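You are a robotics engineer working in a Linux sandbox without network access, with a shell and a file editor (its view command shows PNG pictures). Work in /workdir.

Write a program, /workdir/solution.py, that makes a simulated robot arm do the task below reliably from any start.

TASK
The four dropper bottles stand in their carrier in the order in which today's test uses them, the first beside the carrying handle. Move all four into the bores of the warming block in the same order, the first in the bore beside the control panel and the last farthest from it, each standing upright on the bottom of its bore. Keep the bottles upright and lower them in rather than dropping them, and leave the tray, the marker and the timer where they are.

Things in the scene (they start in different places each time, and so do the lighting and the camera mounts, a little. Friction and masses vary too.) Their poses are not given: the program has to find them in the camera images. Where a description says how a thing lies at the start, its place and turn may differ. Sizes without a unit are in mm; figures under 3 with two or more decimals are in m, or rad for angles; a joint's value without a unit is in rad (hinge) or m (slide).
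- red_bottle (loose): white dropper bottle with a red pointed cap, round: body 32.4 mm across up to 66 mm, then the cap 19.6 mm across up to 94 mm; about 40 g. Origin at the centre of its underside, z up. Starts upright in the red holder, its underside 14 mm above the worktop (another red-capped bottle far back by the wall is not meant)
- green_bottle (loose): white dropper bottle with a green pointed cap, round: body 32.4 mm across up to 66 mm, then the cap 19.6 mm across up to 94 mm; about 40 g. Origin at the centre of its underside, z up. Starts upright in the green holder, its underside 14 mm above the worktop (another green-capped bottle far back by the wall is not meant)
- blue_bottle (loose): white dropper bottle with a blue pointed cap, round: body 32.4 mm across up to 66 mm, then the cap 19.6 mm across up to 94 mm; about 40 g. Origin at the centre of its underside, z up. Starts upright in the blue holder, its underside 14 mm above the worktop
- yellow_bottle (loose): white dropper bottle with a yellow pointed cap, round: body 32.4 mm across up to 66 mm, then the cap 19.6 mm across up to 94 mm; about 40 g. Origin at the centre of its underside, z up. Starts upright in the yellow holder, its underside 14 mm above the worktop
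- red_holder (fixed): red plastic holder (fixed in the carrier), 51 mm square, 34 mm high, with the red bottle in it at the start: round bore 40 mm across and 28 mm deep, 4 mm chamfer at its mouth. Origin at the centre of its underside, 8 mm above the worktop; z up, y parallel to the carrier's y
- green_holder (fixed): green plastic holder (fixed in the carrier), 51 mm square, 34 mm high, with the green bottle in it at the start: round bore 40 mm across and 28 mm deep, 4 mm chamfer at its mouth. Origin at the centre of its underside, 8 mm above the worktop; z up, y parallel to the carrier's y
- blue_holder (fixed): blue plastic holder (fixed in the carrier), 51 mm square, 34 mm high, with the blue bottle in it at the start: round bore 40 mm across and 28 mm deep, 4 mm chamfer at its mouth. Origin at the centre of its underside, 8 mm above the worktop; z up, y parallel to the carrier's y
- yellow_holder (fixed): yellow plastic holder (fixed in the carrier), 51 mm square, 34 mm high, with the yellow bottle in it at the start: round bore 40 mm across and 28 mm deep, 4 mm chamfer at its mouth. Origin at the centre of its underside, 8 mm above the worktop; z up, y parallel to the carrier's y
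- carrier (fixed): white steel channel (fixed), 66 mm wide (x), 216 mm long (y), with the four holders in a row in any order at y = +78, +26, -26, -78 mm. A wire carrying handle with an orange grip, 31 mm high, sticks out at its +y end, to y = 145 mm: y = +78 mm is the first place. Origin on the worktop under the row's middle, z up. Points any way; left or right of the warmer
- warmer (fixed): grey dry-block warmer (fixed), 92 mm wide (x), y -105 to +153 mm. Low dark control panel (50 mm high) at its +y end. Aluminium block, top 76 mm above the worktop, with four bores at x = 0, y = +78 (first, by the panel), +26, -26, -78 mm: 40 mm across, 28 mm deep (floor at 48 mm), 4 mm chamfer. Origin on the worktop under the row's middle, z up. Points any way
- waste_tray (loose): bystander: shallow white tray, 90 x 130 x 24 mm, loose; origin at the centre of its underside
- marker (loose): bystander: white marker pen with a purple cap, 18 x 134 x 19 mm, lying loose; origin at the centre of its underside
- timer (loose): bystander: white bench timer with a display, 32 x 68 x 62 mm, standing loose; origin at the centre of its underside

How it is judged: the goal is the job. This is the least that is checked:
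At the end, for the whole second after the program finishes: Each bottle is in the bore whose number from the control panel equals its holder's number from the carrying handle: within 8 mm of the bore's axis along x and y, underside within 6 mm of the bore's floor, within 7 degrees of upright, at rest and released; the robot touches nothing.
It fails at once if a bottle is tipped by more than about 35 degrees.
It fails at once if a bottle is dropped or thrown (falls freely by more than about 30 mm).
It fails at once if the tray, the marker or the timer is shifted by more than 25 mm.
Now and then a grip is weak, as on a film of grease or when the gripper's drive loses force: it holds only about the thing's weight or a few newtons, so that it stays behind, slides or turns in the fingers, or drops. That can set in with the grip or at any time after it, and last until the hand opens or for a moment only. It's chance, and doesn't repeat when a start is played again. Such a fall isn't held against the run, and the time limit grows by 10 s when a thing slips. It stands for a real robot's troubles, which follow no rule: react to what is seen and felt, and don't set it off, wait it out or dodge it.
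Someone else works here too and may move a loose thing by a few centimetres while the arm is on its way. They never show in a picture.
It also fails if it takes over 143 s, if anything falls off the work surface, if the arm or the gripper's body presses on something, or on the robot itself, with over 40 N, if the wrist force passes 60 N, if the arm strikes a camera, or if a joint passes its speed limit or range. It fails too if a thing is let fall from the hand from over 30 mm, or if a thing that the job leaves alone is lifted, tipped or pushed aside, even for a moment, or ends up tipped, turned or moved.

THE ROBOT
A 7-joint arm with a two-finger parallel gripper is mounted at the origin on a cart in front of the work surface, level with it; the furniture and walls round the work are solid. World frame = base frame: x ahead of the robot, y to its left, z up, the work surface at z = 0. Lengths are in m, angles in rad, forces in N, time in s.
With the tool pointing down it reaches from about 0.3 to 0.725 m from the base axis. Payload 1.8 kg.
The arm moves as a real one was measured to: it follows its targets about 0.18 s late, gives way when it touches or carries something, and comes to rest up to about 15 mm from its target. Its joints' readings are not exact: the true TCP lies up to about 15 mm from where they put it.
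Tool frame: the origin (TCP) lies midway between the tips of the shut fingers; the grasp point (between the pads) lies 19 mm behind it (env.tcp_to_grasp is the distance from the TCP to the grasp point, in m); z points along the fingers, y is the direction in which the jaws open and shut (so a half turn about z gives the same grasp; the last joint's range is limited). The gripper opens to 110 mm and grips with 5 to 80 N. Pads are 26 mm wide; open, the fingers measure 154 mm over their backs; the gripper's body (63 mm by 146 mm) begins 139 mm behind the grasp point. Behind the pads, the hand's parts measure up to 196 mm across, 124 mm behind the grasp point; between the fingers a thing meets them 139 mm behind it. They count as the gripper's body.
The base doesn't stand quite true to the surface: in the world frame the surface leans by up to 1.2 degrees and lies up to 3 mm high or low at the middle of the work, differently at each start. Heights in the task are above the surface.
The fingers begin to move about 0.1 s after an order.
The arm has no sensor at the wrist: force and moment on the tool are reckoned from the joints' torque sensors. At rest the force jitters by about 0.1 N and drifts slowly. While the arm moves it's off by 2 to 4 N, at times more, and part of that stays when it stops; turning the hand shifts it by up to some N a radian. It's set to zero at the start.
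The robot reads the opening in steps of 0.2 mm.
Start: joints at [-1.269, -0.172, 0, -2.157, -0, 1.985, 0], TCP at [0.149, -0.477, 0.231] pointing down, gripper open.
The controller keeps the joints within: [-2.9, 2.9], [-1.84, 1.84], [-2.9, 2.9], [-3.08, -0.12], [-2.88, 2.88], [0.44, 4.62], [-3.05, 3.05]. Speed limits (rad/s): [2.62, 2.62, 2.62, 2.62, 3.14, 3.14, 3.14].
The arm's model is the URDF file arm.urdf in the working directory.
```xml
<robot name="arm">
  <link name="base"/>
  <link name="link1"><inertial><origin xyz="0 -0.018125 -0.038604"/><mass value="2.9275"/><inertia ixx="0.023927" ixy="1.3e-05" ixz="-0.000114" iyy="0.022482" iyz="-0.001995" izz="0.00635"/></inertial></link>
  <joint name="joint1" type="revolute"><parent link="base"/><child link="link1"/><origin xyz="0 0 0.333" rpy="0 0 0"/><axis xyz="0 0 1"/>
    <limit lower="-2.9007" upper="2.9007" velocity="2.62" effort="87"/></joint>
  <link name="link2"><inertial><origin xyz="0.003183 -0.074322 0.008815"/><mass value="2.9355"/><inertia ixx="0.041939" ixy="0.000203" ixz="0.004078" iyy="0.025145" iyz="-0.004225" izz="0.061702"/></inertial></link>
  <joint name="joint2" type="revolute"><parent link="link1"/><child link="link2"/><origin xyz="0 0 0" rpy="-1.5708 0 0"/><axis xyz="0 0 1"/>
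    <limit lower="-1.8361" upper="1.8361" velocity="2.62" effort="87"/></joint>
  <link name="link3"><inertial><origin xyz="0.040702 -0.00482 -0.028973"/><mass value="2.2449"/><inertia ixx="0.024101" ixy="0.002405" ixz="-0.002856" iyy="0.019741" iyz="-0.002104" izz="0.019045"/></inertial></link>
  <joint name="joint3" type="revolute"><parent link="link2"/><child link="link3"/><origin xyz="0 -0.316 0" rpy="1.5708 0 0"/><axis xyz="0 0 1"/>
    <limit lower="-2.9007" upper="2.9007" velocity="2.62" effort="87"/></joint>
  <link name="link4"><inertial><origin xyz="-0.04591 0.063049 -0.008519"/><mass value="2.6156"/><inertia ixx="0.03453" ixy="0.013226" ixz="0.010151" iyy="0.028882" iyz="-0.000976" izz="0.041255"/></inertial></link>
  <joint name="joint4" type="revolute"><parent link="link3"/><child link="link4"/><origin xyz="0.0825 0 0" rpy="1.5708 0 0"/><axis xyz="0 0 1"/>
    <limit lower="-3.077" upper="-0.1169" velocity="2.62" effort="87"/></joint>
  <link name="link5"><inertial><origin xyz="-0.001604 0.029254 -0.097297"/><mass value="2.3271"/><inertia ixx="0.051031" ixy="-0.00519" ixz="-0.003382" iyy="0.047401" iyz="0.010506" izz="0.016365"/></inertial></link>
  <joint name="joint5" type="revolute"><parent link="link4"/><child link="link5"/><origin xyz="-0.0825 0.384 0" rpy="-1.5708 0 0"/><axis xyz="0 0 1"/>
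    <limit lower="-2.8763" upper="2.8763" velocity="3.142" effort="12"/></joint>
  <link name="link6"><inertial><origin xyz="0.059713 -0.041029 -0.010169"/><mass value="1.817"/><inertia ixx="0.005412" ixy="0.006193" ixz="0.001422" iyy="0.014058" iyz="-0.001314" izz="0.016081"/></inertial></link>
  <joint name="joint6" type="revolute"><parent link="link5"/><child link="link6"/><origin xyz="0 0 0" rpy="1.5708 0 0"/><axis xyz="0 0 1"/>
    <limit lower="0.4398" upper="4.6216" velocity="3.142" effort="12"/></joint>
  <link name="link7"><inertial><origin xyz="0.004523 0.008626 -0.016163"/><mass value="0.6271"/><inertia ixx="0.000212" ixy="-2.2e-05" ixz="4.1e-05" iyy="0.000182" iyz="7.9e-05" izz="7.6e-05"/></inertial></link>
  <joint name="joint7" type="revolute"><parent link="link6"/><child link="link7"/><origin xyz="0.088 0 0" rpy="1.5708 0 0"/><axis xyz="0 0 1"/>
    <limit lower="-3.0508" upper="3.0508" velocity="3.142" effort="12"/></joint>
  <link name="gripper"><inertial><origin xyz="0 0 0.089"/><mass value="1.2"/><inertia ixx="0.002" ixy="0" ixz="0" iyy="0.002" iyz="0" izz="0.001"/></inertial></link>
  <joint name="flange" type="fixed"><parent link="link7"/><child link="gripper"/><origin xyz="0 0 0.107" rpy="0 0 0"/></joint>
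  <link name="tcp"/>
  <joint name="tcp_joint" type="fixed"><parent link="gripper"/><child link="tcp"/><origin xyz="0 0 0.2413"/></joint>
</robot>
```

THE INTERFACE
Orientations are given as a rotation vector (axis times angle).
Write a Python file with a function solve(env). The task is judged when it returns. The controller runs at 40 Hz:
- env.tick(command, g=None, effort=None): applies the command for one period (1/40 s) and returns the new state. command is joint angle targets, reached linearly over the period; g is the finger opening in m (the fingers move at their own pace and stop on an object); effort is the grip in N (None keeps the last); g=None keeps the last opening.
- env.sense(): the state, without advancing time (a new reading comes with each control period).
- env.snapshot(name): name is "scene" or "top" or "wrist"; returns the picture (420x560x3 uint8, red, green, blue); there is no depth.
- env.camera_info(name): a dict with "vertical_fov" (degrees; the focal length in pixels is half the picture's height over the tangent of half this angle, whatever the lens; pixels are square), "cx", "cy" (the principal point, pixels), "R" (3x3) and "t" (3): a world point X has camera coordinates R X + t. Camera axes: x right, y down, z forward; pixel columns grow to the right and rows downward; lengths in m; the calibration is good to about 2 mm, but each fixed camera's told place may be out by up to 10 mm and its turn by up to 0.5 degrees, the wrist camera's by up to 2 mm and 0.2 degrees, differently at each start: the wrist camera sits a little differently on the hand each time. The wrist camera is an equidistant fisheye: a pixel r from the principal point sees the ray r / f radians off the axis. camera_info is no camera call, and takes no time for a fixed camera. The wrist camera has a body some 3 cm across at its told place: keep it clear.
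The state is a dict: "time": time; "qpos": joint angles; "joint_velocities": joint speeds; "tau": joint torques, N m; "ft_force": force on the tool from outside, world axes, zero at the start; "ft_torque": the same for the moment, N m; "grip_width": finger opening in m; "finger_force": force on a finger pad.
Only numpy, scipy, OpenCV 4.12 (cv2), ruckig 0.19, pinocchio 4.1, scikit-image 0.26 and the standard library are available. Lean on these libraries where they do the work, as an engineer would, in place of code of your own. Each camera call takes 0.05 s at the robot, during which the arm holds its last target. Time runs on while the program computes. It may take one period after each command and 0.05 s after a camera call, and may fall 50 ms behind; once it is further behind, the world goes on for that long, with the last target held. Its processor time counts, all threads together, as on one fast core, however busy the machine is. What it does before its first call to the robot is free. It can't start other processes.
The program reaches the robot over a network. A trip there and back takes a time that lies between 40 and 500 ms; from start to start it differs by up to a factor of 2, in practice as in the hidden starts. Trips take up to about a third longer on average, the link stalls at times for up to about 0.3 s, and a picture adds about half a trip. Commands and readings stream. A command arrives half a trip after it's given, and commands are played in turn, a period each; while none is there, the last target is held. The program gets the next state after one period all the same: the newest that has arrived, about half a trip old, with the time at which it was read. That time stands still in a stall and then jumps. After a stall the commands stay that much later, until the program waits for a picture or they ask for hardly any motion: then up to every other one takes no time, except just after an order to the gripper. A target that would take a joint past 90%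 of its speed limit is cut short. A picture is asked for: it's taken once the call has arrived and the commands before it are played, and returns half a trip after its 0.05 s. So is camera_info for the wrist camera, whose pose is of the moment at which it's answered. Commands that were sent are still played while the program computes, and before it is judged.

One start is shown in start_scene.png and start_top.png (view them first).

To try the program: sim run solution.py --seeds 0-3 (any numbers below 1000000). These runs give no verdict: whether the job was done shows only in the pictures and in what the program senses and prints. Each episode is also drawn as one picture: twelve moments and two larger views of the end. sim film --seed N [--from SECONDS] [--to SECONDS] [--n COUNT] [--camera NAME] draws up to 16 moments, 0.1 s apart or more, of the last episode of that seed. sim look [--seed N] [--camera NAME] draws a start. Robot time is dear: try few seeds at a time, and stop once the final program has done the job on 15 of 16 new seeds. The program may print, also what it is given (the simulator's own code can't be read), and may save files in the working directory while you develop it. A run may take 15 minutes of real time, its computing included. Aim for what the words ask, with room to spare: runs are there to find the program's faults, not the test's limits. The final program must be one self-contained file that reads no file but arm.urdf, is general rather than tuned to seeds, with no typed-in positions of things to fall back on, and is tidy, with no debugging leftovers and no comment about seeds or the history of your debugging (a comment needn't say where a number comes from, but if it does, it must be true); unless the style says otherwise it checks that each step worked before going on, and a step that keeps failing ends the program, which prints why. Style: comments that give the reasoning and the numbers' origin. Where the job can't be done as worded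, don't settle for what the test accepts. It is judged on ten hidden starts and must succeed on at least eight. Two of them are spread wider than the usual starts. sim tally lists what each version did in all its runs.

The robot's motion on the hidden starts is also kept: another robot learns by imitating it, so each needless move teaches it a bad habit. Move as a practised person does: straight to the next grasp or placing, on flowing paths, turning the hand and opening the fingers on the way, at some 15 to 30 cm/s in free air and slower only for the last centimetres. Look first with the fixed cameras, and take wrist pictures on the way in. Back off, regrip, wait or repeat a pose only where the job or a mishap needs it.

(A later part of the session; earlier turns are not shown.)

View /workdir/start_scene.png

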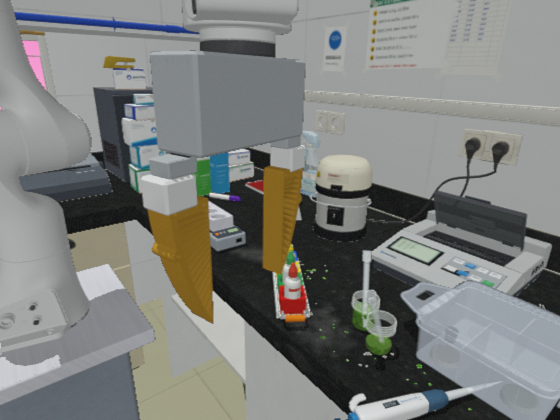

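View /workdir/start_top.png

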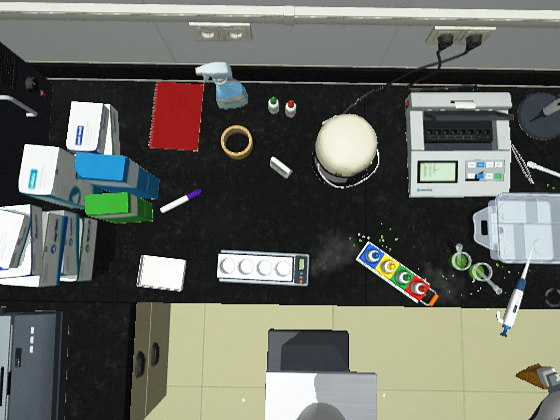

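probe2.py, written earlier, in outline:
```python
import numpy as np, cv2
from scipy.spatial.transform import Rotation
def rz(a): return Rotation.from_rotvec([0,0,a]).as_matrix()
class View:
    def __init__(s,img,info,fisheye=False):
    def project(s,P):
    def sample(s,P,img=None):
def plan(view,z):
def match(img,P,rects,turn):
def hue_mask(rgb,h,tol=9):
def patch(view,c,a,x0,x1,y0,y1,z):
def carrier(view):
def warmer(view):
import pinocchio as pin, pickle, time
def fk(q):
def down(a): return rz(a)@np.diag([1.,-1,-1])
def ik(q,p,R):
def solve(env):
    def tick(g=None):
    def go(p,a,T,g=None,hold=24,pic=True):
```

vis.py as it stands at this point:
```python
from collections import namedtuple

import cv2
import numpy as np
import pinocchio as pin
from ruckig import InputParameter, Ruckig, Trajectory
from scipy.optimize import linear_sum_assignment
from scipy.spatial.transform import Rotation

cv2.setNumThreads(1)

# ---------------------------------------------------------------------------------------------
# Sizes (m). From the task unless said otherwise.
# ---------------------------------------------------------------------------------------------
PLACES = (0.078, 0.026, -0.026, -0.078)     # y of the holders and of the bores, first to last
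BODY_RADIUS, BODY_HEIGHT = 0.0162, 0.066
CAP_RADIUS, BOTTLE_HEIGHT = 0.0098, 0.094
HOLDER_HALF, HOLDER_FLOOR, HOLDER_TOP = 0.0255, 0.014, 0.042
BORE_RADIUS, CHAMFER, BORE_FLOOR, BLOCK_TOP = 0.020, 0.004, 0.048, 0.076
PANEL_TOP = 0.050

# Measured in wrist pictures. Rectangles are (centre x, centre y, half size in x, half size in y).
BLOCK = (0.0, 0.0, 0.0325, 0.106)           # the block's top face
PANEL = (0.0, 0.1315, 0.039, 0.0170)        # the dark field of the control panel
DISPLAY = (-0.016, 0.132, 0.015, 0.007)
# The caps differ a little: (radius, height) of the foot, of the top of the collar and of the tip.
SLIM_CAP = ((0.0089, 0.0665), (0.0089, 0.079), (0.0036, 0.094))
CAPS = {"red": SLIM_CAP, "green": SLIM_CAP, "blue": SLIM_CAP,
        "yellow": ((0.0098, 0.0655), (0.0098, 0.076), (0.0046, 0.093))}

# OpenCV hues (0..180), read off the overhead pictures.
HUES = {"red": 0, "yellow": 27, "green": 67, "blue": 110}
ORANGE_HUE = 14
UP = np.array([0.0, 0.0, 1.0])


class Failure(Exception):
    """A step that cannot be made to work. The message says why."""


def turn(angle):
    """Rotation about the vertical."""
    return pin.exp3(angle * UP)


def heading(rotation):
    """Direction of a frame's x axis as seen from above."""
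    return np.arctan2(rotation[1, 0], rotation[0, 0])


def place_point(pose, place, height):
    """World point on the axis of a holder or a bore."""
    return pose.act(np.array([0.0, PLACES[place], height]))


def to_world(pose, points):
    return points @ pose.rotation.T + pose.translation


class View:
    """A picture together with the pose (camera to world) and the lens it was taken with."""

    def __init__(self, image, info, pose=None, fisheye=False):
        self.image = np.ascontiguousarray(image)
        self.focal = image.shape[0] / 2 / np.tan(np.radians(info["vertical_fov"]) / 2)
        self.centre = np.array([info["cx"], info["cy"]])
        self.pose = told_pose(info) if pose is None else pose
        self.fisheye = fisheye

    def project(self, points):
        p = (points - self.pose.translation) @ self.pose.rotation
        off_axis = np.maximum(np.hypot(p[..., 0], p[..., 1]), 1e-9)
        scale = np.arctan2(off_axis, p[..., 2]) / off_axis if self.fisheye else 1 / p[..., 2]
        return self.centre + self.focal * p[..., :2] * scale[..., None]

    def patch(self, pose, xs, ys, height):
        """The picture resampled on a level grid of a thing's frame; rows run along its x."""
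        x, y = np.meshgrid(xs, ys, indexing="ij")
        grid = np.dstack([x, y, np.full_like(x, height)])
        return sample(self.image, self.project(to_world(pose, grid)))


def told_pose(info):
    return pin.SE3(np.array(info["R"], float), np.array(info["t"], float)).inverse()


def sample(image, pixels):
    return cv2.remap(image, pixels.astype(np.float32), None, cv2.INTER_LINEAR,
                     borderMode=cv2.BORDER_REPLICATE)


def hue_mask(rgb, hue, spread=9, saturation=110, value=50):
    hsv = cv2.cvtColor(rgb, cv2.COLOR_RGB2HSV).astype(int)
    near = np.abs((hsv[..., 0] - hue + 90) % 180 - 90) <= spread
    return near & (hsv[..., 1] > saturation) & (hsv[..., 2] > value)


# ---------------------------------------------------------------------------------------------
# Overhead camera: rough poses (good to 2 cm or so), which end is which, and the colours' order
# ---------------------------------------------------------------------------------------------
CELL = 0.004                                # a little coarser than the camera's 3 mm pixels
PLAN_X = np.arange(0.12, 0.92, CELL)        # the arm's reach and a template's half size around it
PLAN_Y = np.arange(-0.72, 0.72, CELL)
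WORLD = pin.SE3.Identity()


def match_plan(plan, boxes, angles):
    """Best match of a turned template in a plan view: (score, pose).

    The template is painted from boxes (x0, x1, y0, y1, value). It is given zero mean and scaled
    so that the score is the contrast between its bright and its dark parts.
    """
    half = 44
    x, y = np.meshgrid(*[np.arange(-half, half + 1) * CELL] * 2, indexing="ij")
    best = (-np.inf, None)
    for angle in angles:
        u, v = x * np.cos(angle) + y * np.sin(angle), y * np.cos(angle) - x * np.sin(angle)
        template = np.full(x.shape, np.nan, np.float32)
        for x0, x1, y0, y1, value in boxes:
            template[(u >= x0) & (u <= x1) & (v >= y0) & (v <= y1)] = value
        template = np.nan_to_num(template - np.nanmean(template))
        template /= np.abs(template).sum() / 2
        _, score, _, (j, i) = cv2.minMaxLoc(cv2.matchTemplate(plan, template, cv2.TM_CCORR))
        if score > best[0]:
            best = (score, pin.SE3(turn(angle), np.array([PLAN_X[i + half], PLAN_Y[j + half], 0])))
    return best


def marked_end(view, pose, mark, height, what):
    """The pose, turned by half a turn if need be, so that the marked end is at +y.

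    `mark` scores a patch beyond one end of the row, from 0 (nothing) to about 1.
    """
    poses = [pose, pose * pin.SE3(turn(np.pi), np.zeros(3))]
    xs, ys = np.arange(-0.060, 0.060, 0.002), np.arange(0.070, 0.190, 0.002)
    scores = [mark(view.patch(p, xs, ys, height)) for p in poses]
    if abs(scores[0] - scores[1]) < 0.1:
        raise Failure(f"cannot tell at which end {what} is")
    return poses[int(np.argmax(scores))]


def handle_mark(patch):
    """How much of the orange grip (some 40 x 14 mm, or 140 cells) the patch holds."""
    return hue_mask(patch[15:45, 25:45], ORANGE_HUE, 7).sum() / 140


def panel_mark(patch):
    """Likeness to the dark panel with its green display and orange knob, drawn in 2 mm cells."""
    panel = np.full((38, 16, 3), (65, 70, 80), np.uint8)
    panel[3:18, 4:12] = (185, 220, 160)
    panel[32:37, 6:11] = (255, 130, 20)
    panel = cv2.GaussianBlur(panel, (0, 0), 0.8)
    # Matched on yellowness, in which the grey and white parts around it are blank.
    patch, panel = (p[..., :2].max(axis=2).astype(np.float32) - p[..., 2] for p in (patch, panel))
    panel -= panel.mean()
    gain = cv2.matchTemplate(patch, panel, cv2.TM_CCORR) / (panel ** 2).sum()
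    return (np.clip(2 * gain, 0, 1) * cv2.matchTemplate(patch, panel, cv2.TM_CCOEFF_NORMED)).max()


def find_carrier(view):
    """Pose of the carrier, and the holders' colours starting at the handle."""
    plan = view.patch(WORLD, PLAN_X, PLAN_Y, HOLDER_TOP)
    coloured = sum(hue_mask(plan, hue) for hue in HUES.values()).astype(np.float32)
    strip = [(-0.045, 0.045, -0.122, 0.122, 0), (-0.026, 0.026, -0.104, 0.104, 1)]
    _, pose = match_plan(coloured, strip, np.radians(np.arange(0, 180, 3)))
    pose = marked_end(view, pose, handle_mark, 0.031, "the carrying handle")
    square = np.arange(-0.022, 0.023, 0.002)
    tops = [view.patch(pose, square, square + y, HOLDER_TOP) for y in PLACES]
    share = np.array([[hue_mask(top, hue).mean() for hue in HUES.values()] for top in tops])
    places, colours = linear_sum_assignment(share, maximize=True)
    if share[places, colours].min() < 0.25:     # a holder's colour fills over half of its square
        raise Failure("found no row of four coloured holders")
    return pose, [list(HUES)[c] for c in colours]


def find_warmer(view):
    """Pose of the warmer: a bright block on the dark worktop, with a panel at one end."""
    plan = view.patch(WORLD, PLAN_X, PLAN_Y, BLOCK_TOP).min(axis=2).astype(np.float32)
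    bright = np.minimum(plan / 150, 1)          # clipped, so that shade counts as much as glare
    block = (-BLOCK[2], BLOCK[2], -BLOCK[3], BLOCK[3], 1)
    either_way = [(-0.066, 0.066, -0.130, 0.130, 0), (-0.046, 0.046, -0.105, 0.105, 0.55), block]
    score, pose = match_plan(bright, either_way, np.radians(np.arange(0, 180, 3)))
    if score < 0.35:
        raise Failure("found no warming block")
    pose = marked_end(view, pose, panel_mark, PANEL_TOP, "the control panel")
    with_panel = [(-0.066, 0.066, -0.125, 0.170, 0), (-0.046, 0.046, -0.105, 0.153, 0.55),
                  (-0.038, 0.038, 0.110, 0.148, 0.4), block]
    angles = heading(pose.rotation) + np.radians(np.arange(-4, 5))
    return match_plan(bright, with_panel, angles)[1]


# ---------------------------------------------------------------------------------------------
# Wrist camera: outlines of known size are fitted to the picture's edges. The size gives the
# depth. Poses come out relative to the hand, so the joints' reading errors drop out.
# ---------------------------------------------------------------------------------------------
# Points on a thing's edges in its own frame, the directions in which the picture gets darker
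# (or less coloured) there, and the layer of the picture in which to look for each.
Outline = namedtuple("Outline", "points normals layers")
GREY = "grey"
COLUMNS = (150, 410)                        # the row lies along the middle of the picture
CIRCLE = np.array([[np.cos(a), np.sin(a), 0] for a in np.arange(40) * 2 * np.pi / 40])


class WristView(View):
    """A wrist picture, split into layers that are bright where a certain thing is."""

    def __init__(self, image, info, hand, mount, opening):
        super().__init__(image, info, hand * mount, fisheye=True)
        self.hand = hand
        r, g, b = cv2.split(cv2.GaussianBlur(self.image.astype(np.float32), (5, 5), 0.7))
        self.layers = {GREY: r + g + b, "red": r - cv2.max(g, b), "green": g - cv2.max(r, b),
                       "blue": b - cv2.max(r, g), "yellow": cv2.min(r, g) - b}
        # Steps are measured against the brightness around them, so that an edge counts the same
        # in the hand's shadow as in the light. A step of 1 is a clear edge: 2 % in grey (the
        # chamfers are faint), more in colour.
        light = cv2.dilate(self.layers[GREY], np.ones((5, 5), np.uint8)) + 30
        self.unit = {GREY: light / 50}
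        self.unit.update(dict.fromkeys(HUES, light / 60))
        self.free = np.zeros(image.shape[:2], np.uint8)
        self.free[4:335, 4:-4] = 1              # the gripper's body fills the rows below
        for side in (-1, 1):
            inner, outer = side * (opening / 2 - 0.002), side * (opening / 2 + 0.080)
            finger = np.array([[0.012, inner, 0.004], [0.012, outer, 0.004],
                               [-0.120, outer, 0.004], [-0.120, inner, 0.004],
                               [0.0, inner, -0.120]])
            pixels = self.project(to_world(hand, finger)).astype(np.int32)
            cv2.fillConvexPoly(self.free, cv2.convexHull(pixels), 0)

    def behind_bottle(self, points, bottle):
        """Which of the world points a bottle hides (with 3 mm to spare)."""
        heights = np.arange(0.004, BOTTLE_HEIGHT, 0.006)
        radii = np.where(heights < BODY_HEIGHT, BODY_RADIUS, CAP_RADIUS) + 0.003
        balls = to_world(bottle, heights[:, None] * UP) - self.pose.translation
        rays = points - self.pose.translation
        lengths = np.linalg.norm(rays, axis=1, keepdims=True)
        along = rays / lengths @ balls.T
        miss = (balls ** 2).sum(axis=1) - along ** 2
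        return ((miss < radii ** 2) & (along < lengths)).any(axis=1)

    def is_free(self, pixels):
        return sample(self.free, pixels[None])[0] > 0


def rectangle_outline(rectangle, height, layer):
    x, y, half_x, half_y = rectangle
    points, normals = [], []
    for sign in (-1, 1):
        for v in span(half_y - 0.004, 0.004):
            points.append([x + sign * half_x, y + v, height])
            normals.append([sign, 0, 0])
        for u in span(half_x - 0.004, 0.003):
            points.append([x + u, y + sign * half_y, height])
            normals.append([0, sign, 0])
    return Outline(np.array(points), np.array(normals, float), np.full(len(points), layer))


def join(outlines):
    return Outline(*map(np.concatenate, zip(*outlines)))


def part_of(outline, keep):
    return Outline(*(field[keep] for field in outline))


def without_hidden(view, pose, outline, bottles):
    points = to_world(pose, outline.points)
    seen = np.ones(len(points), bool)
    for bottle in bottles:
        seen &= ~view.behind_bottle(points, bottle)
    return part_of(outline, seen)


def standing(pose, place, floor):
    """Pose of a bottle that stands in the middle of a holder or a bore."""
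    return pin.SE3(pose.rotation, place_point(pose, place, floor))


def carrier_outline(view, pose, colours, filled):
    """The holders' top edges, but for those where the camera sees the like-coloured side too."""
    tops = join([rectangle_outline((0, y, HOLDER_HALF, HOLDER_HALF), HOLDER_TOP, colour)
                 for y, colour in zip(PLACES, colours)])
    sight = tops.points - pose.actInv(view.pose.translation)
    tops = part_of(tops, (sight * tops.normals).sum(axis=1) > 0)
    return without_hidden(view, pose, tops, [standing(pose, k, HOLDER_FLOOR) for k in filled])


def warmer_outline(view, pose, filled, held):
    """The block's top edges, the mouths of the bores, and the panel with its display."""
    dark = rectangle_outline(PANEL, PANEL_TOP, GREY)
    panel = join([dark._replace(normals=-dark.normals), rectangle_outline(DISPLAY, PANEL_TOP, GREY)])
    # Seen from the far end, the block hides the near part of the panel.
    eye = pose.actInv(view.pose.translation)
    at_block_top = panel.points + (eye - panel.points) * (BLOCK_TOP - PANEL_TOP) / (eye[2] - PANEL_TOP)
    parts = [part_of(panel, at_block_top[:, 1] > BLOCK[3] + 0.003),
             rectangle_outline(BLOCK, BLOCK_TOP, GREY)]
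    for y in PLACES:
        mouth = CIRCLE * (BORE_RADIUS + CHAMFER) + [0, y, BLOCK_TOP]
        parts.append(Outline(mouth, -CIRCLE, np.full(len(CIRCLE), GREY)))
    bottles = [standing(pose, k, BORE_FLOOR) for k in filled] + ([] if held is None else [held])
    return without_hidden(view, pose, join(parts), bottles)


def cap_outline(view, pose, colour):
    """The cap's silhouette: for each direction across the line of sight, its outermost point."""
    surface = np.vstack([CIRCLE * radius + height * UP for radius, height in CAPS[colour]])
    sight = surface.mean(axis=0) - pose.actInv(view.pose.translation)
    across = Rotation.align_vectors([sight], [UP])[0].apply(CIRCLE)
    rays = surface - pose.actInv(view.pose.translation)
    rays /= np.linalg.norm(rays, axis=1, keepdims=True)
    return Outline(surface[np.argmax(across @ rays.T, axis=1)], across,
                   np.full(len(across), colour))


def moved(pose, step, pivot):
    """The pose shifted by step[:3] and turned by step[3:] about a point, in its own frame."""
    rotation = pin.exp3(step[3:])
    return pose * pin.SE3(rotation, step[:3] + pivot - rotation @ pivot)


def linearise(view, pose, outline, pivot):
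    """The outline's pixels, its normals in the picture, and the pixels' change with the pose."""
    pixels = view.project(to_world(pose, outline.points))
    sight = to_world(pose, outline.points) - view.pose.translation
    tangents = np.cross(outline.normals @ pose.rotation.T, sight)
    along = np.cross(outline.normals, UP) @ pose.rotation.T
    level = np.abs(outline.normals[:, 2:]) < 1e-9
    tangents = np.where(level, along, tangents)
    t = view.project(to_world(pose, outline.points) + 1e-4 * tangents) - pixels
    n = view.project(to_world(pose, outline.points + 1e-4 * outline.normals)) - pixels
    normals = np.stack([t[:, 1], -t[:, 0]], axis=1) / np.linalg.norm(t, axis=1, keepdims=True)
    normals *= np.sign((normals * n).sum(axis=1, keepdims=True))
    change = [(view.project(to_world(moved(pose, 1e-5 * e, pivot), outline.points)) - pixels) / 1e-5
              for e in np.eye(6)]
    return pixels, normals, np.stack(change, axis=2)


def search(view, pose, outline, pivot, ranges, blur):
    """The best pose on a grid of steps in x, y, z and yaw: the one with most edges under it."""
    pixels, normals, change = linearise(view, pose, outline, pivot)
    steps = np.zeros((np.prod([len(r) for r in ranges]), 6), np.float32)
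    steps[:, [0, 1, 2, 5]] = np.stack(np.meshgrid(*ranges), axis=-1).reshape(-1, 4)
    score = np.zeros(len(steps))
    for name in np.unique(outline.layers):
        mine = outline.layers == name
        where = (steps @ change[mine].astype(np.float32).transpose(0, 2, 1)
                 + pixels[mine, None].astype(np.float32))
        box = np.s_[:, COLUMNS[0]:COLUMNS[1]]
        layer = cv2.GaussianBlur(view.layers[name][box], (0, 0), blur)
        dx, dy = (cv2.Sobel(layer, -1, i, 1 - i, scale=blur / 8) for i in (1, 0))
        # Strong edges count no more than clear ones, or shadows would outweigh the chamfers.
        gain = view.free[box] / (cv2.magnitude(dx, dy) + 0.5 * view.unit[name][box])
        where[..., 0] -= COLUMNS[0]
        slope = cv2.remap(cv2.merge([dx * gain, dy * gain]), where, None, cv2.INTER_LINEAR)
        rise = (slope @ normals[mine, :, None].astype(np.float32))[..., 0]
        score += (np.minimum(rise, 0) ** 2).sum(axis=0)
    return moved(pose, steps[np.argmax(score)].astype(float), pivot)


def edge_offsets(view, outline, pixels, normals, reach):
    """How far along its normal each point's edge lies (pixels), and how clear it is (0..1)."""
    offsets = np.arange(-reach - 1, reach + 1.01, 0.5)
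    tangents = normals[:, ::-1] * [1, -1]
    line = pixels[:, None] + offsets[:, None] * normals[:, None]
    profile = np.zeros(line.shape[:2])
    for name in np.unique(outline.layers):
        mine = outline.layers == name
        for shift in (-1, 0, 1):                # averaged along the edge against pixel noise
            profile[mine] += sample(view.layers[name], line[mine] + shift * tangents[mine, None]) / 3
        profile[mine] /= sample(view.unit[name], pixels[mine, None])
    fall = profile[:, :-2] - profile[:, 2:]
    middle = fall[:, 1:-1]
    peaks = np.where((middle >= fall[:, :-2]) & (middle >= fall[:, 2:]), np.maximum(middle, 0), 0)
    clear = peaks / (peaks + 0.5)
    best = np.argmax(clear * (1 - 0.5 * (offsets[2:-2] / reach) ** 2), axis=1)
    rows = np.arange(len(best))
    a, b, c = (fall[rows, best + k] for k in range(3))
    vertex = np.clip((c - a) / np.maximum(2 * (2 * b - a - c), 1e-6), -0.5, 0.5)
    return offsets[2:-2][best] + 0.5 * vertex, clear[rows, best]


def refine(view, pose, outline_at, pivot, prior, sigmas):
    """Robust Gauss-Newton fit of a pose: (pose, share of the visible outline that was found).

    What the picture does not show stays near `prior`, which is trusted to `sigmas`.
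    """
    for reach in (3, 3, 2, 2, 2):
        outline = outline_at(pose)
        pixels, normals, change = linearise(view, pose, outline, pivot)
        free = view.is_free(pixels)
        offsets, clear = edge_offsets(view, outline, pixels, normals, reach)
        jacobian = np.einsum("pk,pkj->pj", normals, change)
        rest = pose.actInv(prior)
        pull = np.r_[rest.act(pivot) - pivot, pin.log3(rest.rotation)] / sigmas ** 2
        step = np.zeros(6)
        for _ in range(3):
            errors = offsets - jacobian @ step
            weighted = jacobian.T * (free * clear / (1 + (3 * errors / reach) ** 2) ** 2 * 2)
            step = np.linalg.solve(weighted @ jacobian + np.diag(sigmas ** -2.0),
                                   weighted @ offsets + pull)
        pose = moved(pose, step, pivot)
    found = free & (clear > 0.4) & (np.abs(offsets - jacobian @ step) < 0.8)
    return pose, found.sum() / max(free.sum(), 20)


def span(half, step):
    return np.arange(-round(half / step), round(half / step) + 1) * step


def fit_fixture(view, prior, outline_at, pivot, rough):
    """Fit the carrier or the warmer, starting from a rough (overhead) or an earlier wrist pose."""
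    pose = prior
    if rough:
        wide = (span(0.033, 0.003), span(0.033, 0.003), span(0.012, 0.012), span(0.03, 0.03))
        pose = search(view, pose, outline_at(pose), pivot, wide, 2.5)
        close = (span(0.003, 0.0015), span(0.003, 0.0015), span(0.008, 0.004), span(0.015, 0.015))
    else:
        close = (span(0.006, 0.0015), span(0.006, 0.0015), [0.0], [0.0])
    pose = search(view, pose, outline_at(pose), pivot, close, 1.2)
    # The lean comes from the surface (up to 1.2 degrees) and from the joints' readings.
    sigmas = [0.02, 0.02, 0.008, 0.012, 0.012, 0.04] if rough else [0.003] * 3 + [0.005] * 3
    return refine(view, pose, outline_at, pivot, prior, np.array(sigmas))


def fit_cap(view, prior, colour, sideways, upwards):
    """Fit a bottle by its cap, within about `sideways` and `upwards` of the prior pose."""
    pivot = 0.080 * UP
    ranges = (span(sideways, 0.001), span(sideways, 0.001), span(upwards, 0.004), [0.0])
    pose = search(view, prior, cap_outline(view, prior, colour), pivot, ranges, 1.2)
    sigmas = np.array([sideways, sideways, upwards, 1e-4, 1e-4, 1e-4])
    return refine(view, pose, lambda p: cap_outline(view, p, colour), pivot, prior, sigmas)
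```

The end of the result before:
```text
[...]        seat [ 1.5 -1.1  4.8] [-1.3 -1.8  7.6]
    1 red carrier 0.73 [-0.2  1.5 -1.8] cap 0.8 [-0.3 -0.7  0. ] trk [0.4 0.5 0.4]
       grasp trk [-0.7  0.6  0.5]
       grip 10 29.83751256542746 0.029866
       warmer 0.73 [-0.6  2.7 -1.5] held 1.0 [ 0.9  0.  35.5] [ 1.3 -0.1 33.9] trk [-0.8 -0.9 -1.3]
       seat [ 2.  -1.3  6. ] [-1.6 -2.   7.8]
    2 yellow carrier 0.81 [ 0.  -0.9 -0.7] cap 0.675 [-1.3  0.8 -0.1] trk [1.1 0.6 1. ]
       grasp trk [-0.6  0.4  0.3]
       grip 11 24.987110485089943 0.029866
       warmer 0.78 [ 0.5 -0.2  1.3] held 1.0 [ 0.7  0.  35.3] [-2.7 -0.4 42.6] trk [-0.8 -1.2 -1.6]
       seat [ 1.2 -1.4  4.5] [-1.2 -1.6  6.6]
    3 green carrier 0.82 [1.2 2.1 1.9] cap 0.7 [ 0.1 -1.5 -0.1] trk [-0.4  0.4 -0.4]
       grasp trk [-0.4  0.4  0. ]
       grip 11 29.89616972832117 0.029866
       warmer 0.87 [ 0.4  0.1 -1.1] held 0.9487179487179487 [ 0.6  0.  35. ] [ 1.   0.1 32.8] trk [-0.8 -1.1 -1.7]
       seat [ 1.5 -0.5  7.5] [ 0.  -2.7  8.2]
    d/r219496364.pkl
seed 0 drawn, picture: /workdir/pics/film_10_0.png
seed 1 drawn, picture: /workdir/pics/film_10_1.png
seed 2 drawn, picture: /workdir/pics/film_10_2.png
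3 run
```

```bash
cd /workdir; cat > show.py <<'E'
import sys,pickle,numpy as np,cv2,pinocchio as pin
from vis import *
from probe2 import fk
np.set_printoptions(precision=1,suppress=True,linewidth=200)
def load(n): return pickle.load(open(n if n.endswith('pkl') else f'd/r{n}.pkl','rb'))
def mkview(R,i):
    im,l,H,M,s,n=R['views'][i];return WristView(im,l,pin.SE3(H),pin.SE3(M),s['grip_width'])
def drawv(R,i,S=2,box=(205,345,0,345)):
    v=mkview(R,i);im=cv2.resize(v.image[box[2]:box[3],box[0]:box[1],::-1],None,fx=S,fy=S,interpolation=cv2.INTER_CUBIC)
    for f in R['fits']:
        if f[0]==i:
            for p in v.project(to_world(pin.SE3(f[3]),f[5][0])):
                if v.is_free(p[None])[0]: cv2.circle(im,tuple((((p-[box[0],box[2]]+.5)*S-.5)*8).astype(int)),7,(255,0,255),-1,shift=3)
    cv2.putText(im,str(i),(3,15),0,.5,(0,255,255));return im
if __name__=='__main__':
    ims=[]
    for n in sys.argv[2:]:
        R=load(n);ims+=[drawv(R,i) for i in eval(sys.argv[1]) if i<len(R['views'])]
    nc=min(len(ims),8)
    while len(ims)%nc: ims.append(ims[0]*0)
    cv2.imwrite('m.png',np.vstack([np.hstack(ims[i:i+nc]) for i in range(0,len(ims),nc)]))
E
python show.py "[1,3,5,7,8]" 219497805 219490331 219496364
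cat > a.py <<'E'
from show import *
R=load('219490331');n=R['views'][5][5]
for q,s in R['log'][n-30:n+85:2]: print('%.2f'%s['time'],fk(q)[0]*1e3,fk(s['qpos'])[0]*1e3,s['ft_force'],round(s['grip_width']*1e3,1),round(s['finger_force'],1))
E
python a.py
```

View /workdir/m.png

```text
21.95 [ 490.8 -142.7  211.1] [ 499.5 -111.3  209.7] [-2.2 -0.6 -2.4] 29.9 25.0
21.98 [ 486.4 -155.6  211.1] [ 496.5 -120.1  209.7] [-1.8  0.1 -2.7] 29.9 25.0
22.05 [ 482.4 -167.5  210.8] [ 490.5 -137.6  209.7] [-1.4  1.  -0.2] 29.9 25.0
22.09 [ 478.8 -178.   209.4] [ 486.8 -148.4  209.6] [-2.1  1.3  0.5] 29.9 25.0
22.14 [ 475.9 -186.4  205.9] [ 482.5 -160.9  209.5] [-2.1  0.7 -0.6] 29.9 25.0
22.19 [ 473.8 -192.7  200. ] [ 478.5 -172.1  208.8] [-3.2 -0.9  0.3] 29.9 25.0
22.25 [ 472.4 -196.8  192.1] [ 474.5 -182.9  206.2] [-2.3 -1.5  2.8] 29.9 25.0
22.29 [ 471.6 -199.1  183. ] [ 472.4 -188.9  202.3] [-3.  -0.6  2.2] 29.9 25.0
22.35 [ 471.3 -200.   173.7] [ 470.4 -194.8  194.3] [-2.8 -0.4  2.1] 29.9 25.0
22.40 [ 471.2 -200.2  165. ] [ 469.6 -197.7  185.6] [-3.3 -0.8  0.6] 29.9 25.0
22.44 [ 471.2 -200.2  157.7] [ 469.4 -199.   177.7] [-2.9 -1.3  0.3] 29.9 25.0
22.49 [ 471.2 -200.2  152.7] [ 469.6 -199.6  168.4] [-2.2  0.1  1.1] 29.9 25.0
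22.55 [ 471.2 -200.2  150.1] [ 469.9 -199.8  158.9] [-2.2  0.6 -1.6] 29.9 25.0
22.59 [ 471.2 -200.2  149.2] [ 470.  -199.9  153.6] [-3.   1.8 -0.5] 29.9 25.0
22.65 [ 471.2 -200.2  149.1] [ 470.1 -200.   149.1] [-2.7  1.2 -1.3] 29.9 25.0
22.86 [ 471.2 -200.2  149.1] [ 469.8 -199.9  147.2] [-1.3  1.4  0.1] 29.9 25.0
22.90 [ 471.1 -200.2  149. ] [ 469.8 -199.9  147.2] [-1.3  1.4  0. ] 29.9 25.0
22.96 [ 470.5 -200.1  148.3] [ 469.8 -200.   147.2] [-1.5  1.5  0.1] 29.9 25.0
23.00 [ 469.4 -200.   146.3] [ 469.8 -199.9  147.1] [-1.7  1.5  0.5] 29.9 25.0
23.06 [ 468.6 -199.9  142.9] [ 469.2 -199.8  146.4] [-1.7  2.4  1.5] 29.9 25.0
23.10 [ 468.4 -199.9  138.4] [ 468.3 -199.7  145.1] [-1.3  1.8  1.5] 29.9 25.0
23.15 [ 468.4 -199.9  133.4] [ 467.1 -199.5  142.5] [-2.   1.   0.8] 29.9 25.0
23.21 [ 468.4 -199.9  128.4] [ 466.3 -199.3  138.2] [-0.9  0.9  0.5] 29.9 25.0
23.25 [ 468.4 -199.9  123.4] [ 466.3 -199.3  134.4] [-1.1 -0.3  0.1] 29.9 25.0
23.31 [ 468.4 -199.9  118.4] [ 466.4 -199.4  128.9] [-1.6 -0.4  0.6] 29.9 25.0
23.35 [ 468.4 -199.9  113.4] [ 466.5 -199.4  124.8] [-2.2  0.1  0.3] 29.9 25.0
23.41 [ 468.4 -199.9  108.4] [ 466.6 -199.5  119.1] [-0.9  0.3 -0.5] 29.9 25.0
23.46 [ 468.4 -199.9  103.4] [ 466.6 -199.5  114.1] [-2.   0.9  0.3] 29.9 25.0
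23.50 [ 468.4 -199.9   98.6] [ 466.6 -199.5  109.9] [-2.7  1.7  0.5] 29.9 25.0
23.55 [ 468.4 -199.9   94.2] [ 466.6 -199.5  104.9] [-2.1  1.3 -0.3] 29.9 25.0
23.61 [ 468.4 -199.9   90.4] [ 466.6 -199.5   99. ] [-1.7  0.8 -0.5] 29.9 25.0
23.66 [ 468.4 -199.9   87.8] [ 466.7 -199.5   94.4] [-1.8  0.3 -0.9] 29.9 25.0
23.71 [ 468.4 -199.9   86.1] [ 467.2 -199.5   92.5] [-0.4  0.8  3.6] 29.9 25.0
23.75 [ 468.4 -199.9   84.9] [ 468.  -199.8   92.7] [-2.8  1.   4.3] 29.9 25.0
23.80 [ 468.4 -199.9   83.6] [ 468.5 -200.    92.6] [-2.4  0.6  4.5] 29.9 25.0
23.86 [ 468.4 -199.9   82.4] [ 468.7 -200.1   92.5] [-2.8  0.7  7.1] 29.9 25.0
23.91 [ 468.4 -199.9   81.1] [ 468.7 -200.1   92.5] [-3.  1.  8.] 29.9 25.0
23.95 [ 468.4 -199.9   79.9] [ 468.8 -200.2   92.5] [-3.   1.3  8.5] 29.9 25.0
24.01 [ 468.4 -199.9   79.1] [ 468.9 -200.2   92.4] [-3.6  1.4  9.8] 29.9 25.0
24.05 [ 468.4 -199.9   78.9] [ 469.  -200.3   92.4] [-4.1  1.   9.9] 29.9 25.0
24.11 [ 468.4 -199.9   78.9] [ 469.2 -200.4   92.5] [-3.8  0.8  8.2] 29.9 25.0
24.15 [ 468.4 -199.9   78.9] [ 469.3 -200.4   92.5] [-4.   0.9  8.4] 29.9 25.0
24.27 [ 469.3 -200.4   92.4] [ 469.3 -200.4   92.4] [-4.3  1.1 10.1] 29.9 25.0
24.32 [ 469.3 -200.4   92.4] [ 469.3 -200.4   92.4] [-4.3  1.3 10.1] 29.9 25.0
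24.38 [ 469.3 -200.4   92.4] [ 469.4 -200.4   92.6] [-3.1  0.7  1.4] 29.9 25.0
24.43 [ 469.3 -200.4   92.4] [ 469.6 -200.5   92.8] [-1.8 -0.   0.8] 34.7 0.0
24.48 [ 469.3 -200.4   92.4] [ 469.6 -200.5   92.9] [-2.6  0.3 -0.6] 49.7 0.0
24.53 [ 469.3 -200.4   92.6] [ 469.6 -200.5   92.8] [-2.3  0.1 -0.2] 55.2 0.0
24.58 [ 469.3 -200.4   93.6] [ 469.6 -200.5   92.9] [-1.4  0.5  0. ] 56.9 0.0
24.63 [ 469.3 -200.4   96.4] [ 469.6 -200.5   92.8] [-1.9  0.1 -0.5] 57.6 0.0
24.68 [ 469.3 -200.4  101.5] [ 469.4 -200.4   93.2] [-2.1  0.9 -1. ] 57.8 0.0
24.73 [ 469.3 -200.4  109.1] [ 468.9 -200.2   95.4] [-2.8  0.1 -2. ] 58.0 0.0
24.78 [ 469.3 -200.4  118.5] [ 468.6 -200.1   99.9] [-3.1  1.  -2.5] 58.0 0.0
24.83 [ 469.3 -200.4  128.7] [ 468.4 -200.   107. ] [-2.  -0.7 -2.5] 58.0 0.0
24.88 [ 469.5 -200.1  138.9] [ 468.3 -200.   114.5] [-1.1 -0.6 -0.6] 58.0 0.0
24.93 [ 469.9 -198.9  148.3] [ 468.1 -199.9  124.6] [-1.7  0.8 -2.3] 58.0 0.0
24.98 [ 470.8 -196.3  155.9] [ 467.9 -199.8  135.1] [-2.7 -1.3 -0.5] 58.0 0.0
25.02 [ 472.4 -191.6  161.1] [ 468.  -199.   144.9] [-1.9 -1.2  1. ] 58.0 0.0
```

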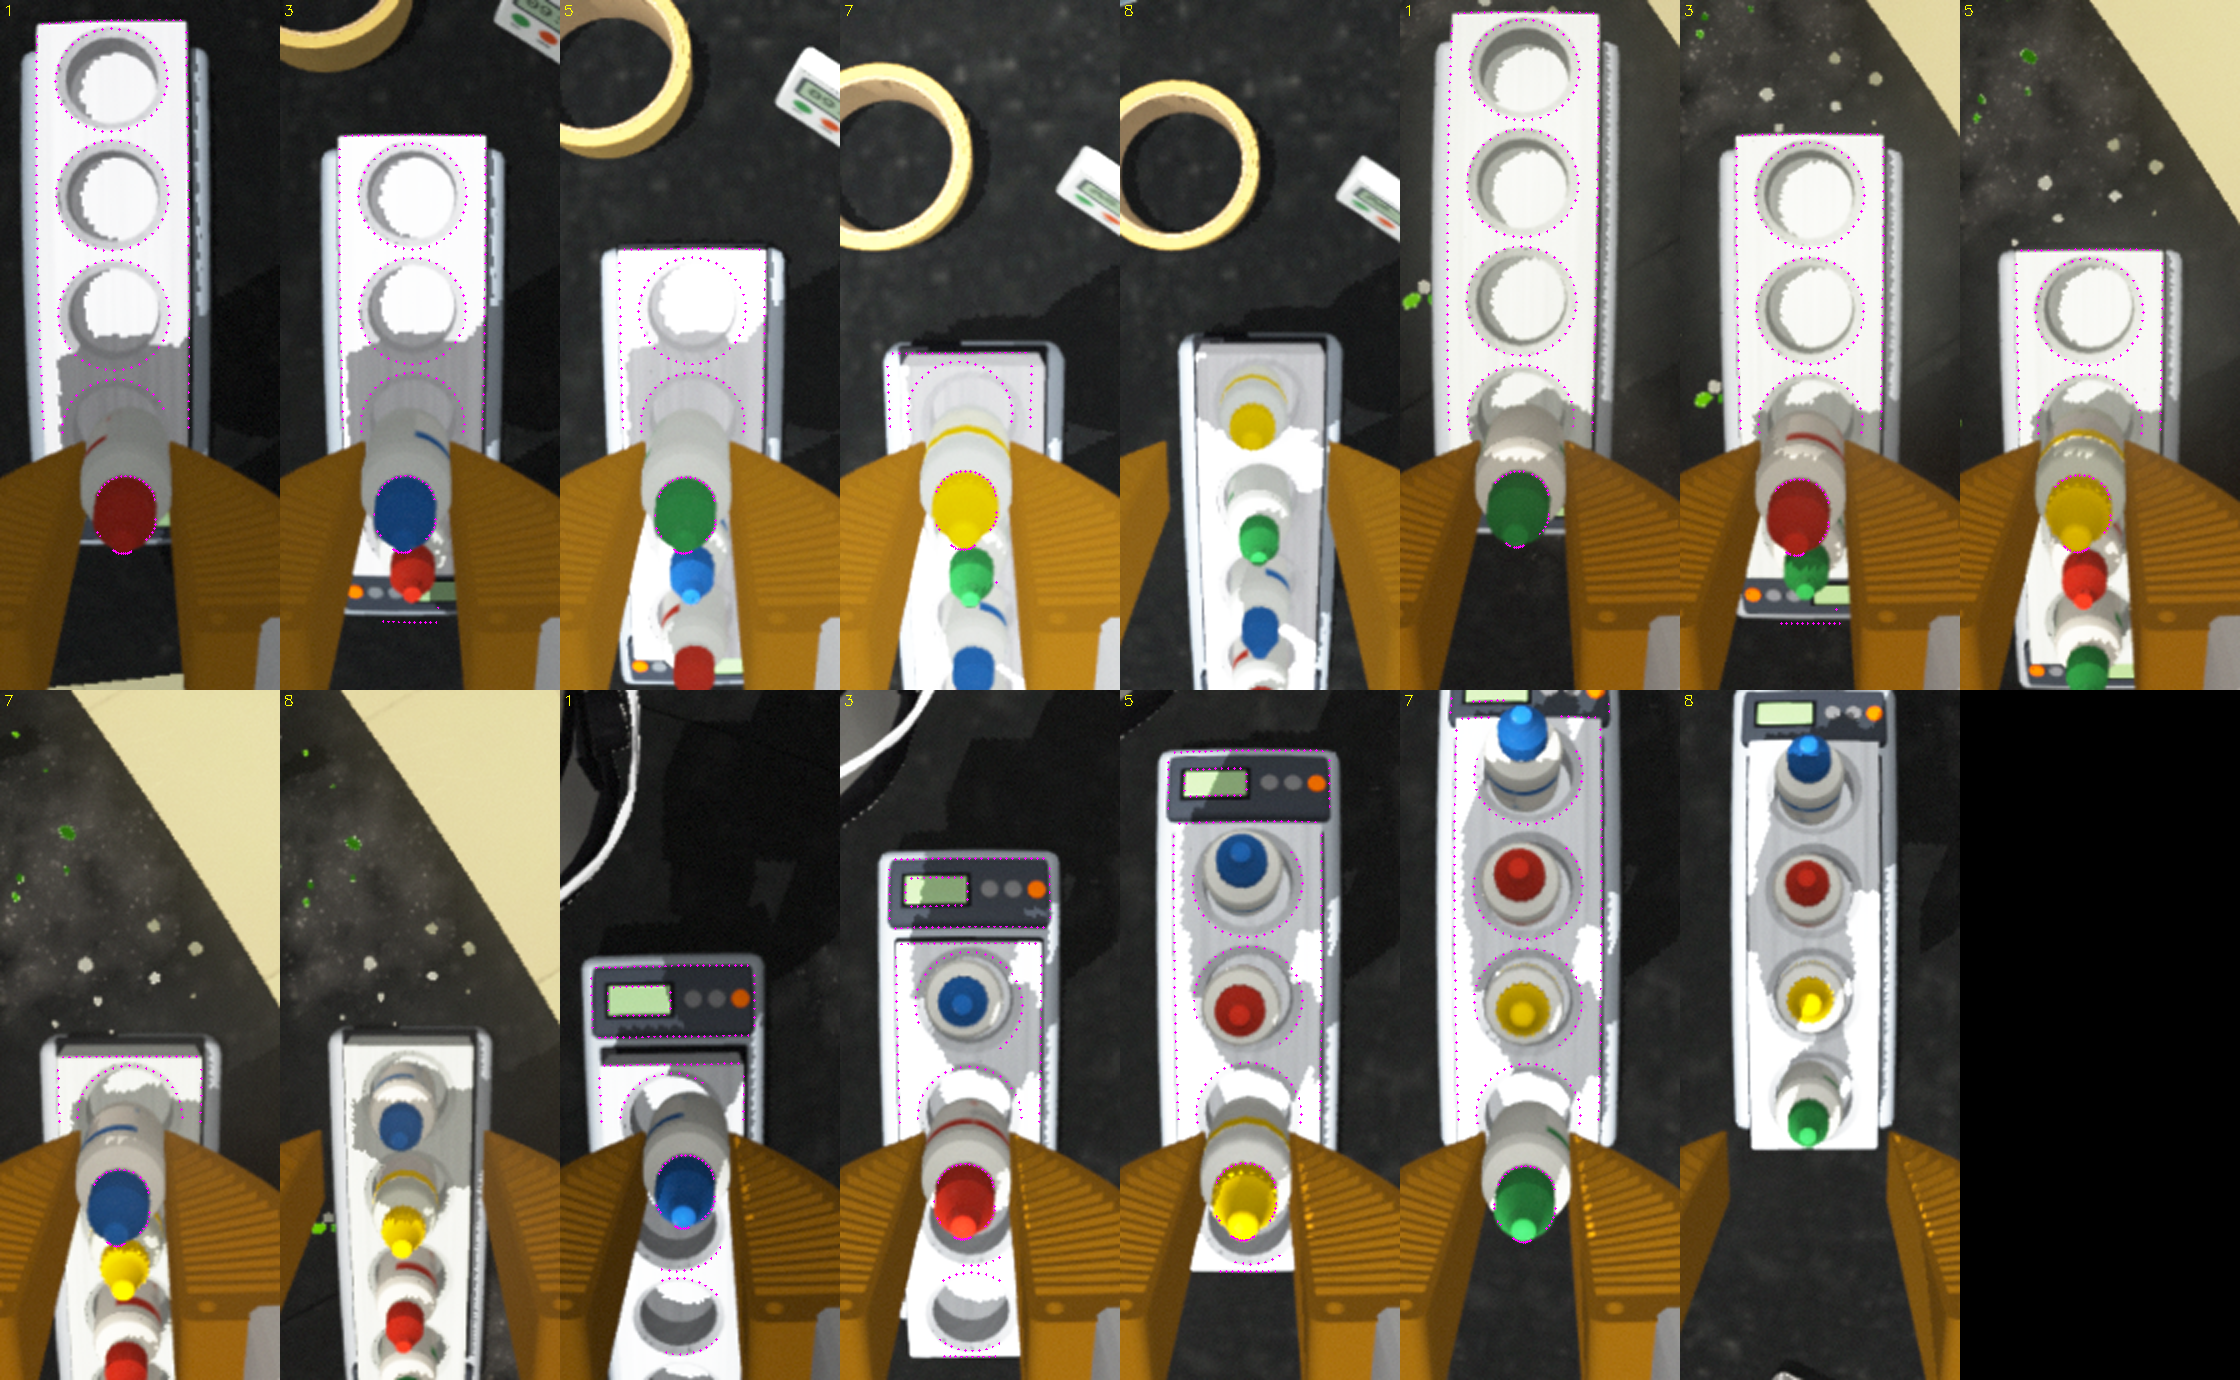

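```bash
cd /workdir; cat > cal.py <<'E'
from show import *
import glob,vis
np.set_printoptions(precision=2)
names=['bx','by','ring','px','py0','py1','pz','dx0','dx1','dy0','dy1','dz','hx','hz','hy1','hy0']
x0=np.array([32.5,106,24,39,114.5,148.5,50,-31,-1,125,139,50,46,46,153,-105])*1e-3
def rect(x0,x1,y0,y1,z,tag,ref):
    r=((ref[0]+ref[1])/2,(ref[2]+ref[3])/2,(ref[1]-ref[0])/2,(ref[3]-ref[2])/2);o=rectangle_outline(r,z,GREY);p=o.points.copy();n=o.normals
    p[n[:,0]==1,0]=x1;p[n[:,0]==-1,0]=x0;p[n[:,1]==1,1]=y1;p[n[:,1]==-1,1]=y0
    return o._replace(points=p)
def model(x):
    d=dict(zip(names,x));g=d.get
    P=rect(-g('px'),g('px'),g('py0'),g('py1'),g('pz'),0,(-.039,.039,.1145,.1485));P=P._replace(normals=-P.normals)
    H=rect(-g('hx'),g('hx'),g('hy0'),g('hy1'),g('hz'),0,(-.04,.04,-.098,.146))
    L=[P,rect(g('dx0'),g('dx1'),g('dy0'),g('dy1'),g('dz'),0,(-.031,-.001,.125,.139)),H,rect(-g('bx'),g('bx'),-g('by'),g('by'),.076,0,(-.0325,.0325,-.106,.106))]
    L+=[Outline(CIRCLE*g('ring')+[0,y,.076],-CIRCLE,np.full(40,GREY)) for y in PLACES]
    return join(L),np.concatenate([np.full(len(l.points),min(i,4)) for i,l in enumerate(L)])
V=[]
for n in sorted(glob.glob('d/r*.pkl')):
    R=load(n)
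    for f in R['fits']:
        if f[1]=='fix' and 'grey' in f[5][2] and f[4]>.6:
            held=[g for g in R['fits'] if g[0]==f[0] and g[1]!='fix']
            if not held: continue
            V.append([mkview(R,f[0]),pin.SE3(f[3]),f[0]//2,pin.SE3(held[0][3]),pin.SE3(f[3])])
for p in sorted(glob.glob('d/f*.pkl')):
    D=pickle.load(open(p,'rb'));w=find_warmer(View(D['top'],D['top_i']))
    for k,(im,i,s) in enumerate(D['pics'][:6]):
        if k<3: continue
        p,R=fk(s['qpos']);H=pin.SE3(R,p);v=WristView(im,i,H,H.actInv(told_pose(i)),s['grip_width'])
        w,q=fit_fixture(v,w,lambda p:warmer_outline(v,p,[],None),.076*UP,k==3)
        if q>.6:V.append([v,w,0,None,w])
x=x0.copy();piv=.076*UP;N=len(x)
for it in range(8):
    A=np.zeros((N+6*len(V),)*2);b=np.zeros(len(A));o,tag=model(x);st=[]
    for i,(v,P,k,held,P0) in enumerate(V):
        px,n,ch=linearise(v,P,o,piv);off,cl=edge_offsets(v,o,px,n,2);W=to_world(P,o.points)
        ok=v.is_free(px)
        for B in [standing(P,j,.048) for j in range(k)]+([held] if held is not None else []): ok&=~v.behind_bottle(W,B)
        eye=P.actInv(v.pose.translation);t=o.points+(eye-o.points)*((.076-o.points[:,2])/(eye[2]-o.points[:,2]))[:,None]
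        ok&=(tag>=3)|(abs(t[:,0])>.0355)|(abs(t[:,1])>.109)
        Jd=np.stack([((v.project(to_world(P,model(x+1e-5*e)[0].points))-px)*n).sum(1)/1e-5 for e in np.eye(N)],1)
        J=np.zeros((len(px),len(A)));J[:,:N]=Jd;s=slice(N+6*i,N+6*i+6);J[:,s]=np.einsum('pk,pkj->pj',n,ch)
        w=ok*cl/(1+(off/.7)**2)**2*2;A+=J.T*w@J;b+=J.T*w@off
        pr=np.array([.02,.02,.02,.01,.01,.04])**-2.;A[s,s]+=np.diag(pr);b[s][3:5]+=pr[3:5]*pin.log3(P.rotation.T@turn(heading(P.rotation)))[:2]
        st.append([(ok&(cl>.4)&(abs(off)<.8)&(tag==t)).sum()/max((ok&(tag==t)).sum(),1) for t in range(5)])
    A[:N,:N]+=np.eye(N)/.003**2;b[:N]+=(x0-x)/.003**2
    d=np.linalg.solve(A,b);x+=d[:N]
    for i,v in enumerate(V): v[1]=moved(v[1],d[N+6*i:N+6*i+6],piv)
print({n:(round(a*1e3,2),round(s*1e3,2)) for n,a,s in zip(names,x.tolist(),np.sqrt(np.diag(np.linalg.inv(A)))[:N].tolist())})
for v,s in list(zip(V,st))[:30]: print(v[2],(place_point(v[1],v[2],.048)-place_point(v[4],v[2],.048))*1e3,place_point(v[1],v[2],.048)[2]*1e3,v[1].rotation[:2,2]*57,np.array(s))
E
python cal.py
```

```text
{'bx': (31.98, 0.03), 'by': (104.41, 0.06), 'ring': (23.69, 0.02), 'px': (40.02, 0.12), 'py0': (112.0, 0.12), 'py1': (147.56, 0.15), 'pz': (41.32, 0.55), 'dx0': (-30.86, 0.17), 'dx1': (-1.07, 0.14), 'dy0': (124.51, 0.13), 'dy1': (138.04, 0.15), 'dz': (46.95, 0.46), 'hx': (45.46, 0.09), 'hz': (36.22, 0.58), 'hy1': (152.68, 0.17), 'hy0': (-103.95, 0.45)}
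0 [ 0.03 -0.17  2.61] 56.0150574308403 [-0.24  0.5 ] [0. 0. 1. 1. 1.]
1 [-0.24 -0.66  3.76] 55.90938223143677 [-0.28  0.63] [0.   0.   1.   1.   0.96]
2 [-0.56 -1.19  5.38] 56.36895889985614 [-0.49  0.28] [0.   0.   1.   1.   0.92]
3 [-1.2  -2.17  5.65] 57.25478581784568 [-0.35  0.18] [0.   0.   0.93 1.   0.87]
0 [ 0.6  -0.66  0.27] 52.500578537618786 [-0.92 -0.01] [0.98 1.   1.   1.   0.95]
1 [ 1.03 -1.66  3.33] 52.52442002674455 [-1.3  -0.51] [0.98 1.   1.   1.   0.83]
2 [ 0.65 -0.23  3.86] 54.01734427295476 [-1.11 -0.96] [0.97 0.88 0.99 1.   0.77]
3 [0.41 0.31 4.71] 53.77093653644168 [-1.28 -0.6 ] [1.   1.   1.   1.   0.93]
0 [0.17 0.14 2.41] 60.23700138559567 [-0.41 -0.73] [0.   0.   0.99 1.   0.96]
1 [0.85 0.13 3.9 ] 59.52025340220332 [-0.5  -0.82] [0.   0.   0.92 1.   0.98]
2 [ 1.49 -0.1   6.69] 60.64875597041741 [-0.11 -0.7 ] [0.   0.   1.   0.97 0.67]
0 [-0.14  0.34  3.75] 58.366514853393866 [-1.04 -0.9 ] [1.   0.62 1.   1.   0.92]
0 [-0.23  0.26  3.05] 58.24484099569552 [-1.12 -0.9 ] [1.   0.64 1.   0.93 0.95]
0 [0.36 0.62 0.74] 55.80362147112651 [0.04 0.38] [1.   1.   1.   1.   0.94]
0 [0.32 0.41 0.92] 56.129357187074156 [-0.14  0.43] [0.98 1.   0.98 1.   0.91]
0 [0.31 0.2  2.98] 54.610256090415454 [0.36 0.9 ] [1.   0.83 1.   1.   0.99]
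0 [ 0.4  -0.93  4.96] 51.75310701861102 [-1.17 -0.35] [1.   1.   1.   1.   0.92]
0 [ 0.25 -0.98  1.1 ] 51.9288365426526 [-1.13 -0.2 ] [1.   1.   1.   1.   0.94]
0 [0.07 0.51 0.95] 53.627078280411034 [-1.27 -0.62] [0.   0.   0.98 0.92 0.86]
```

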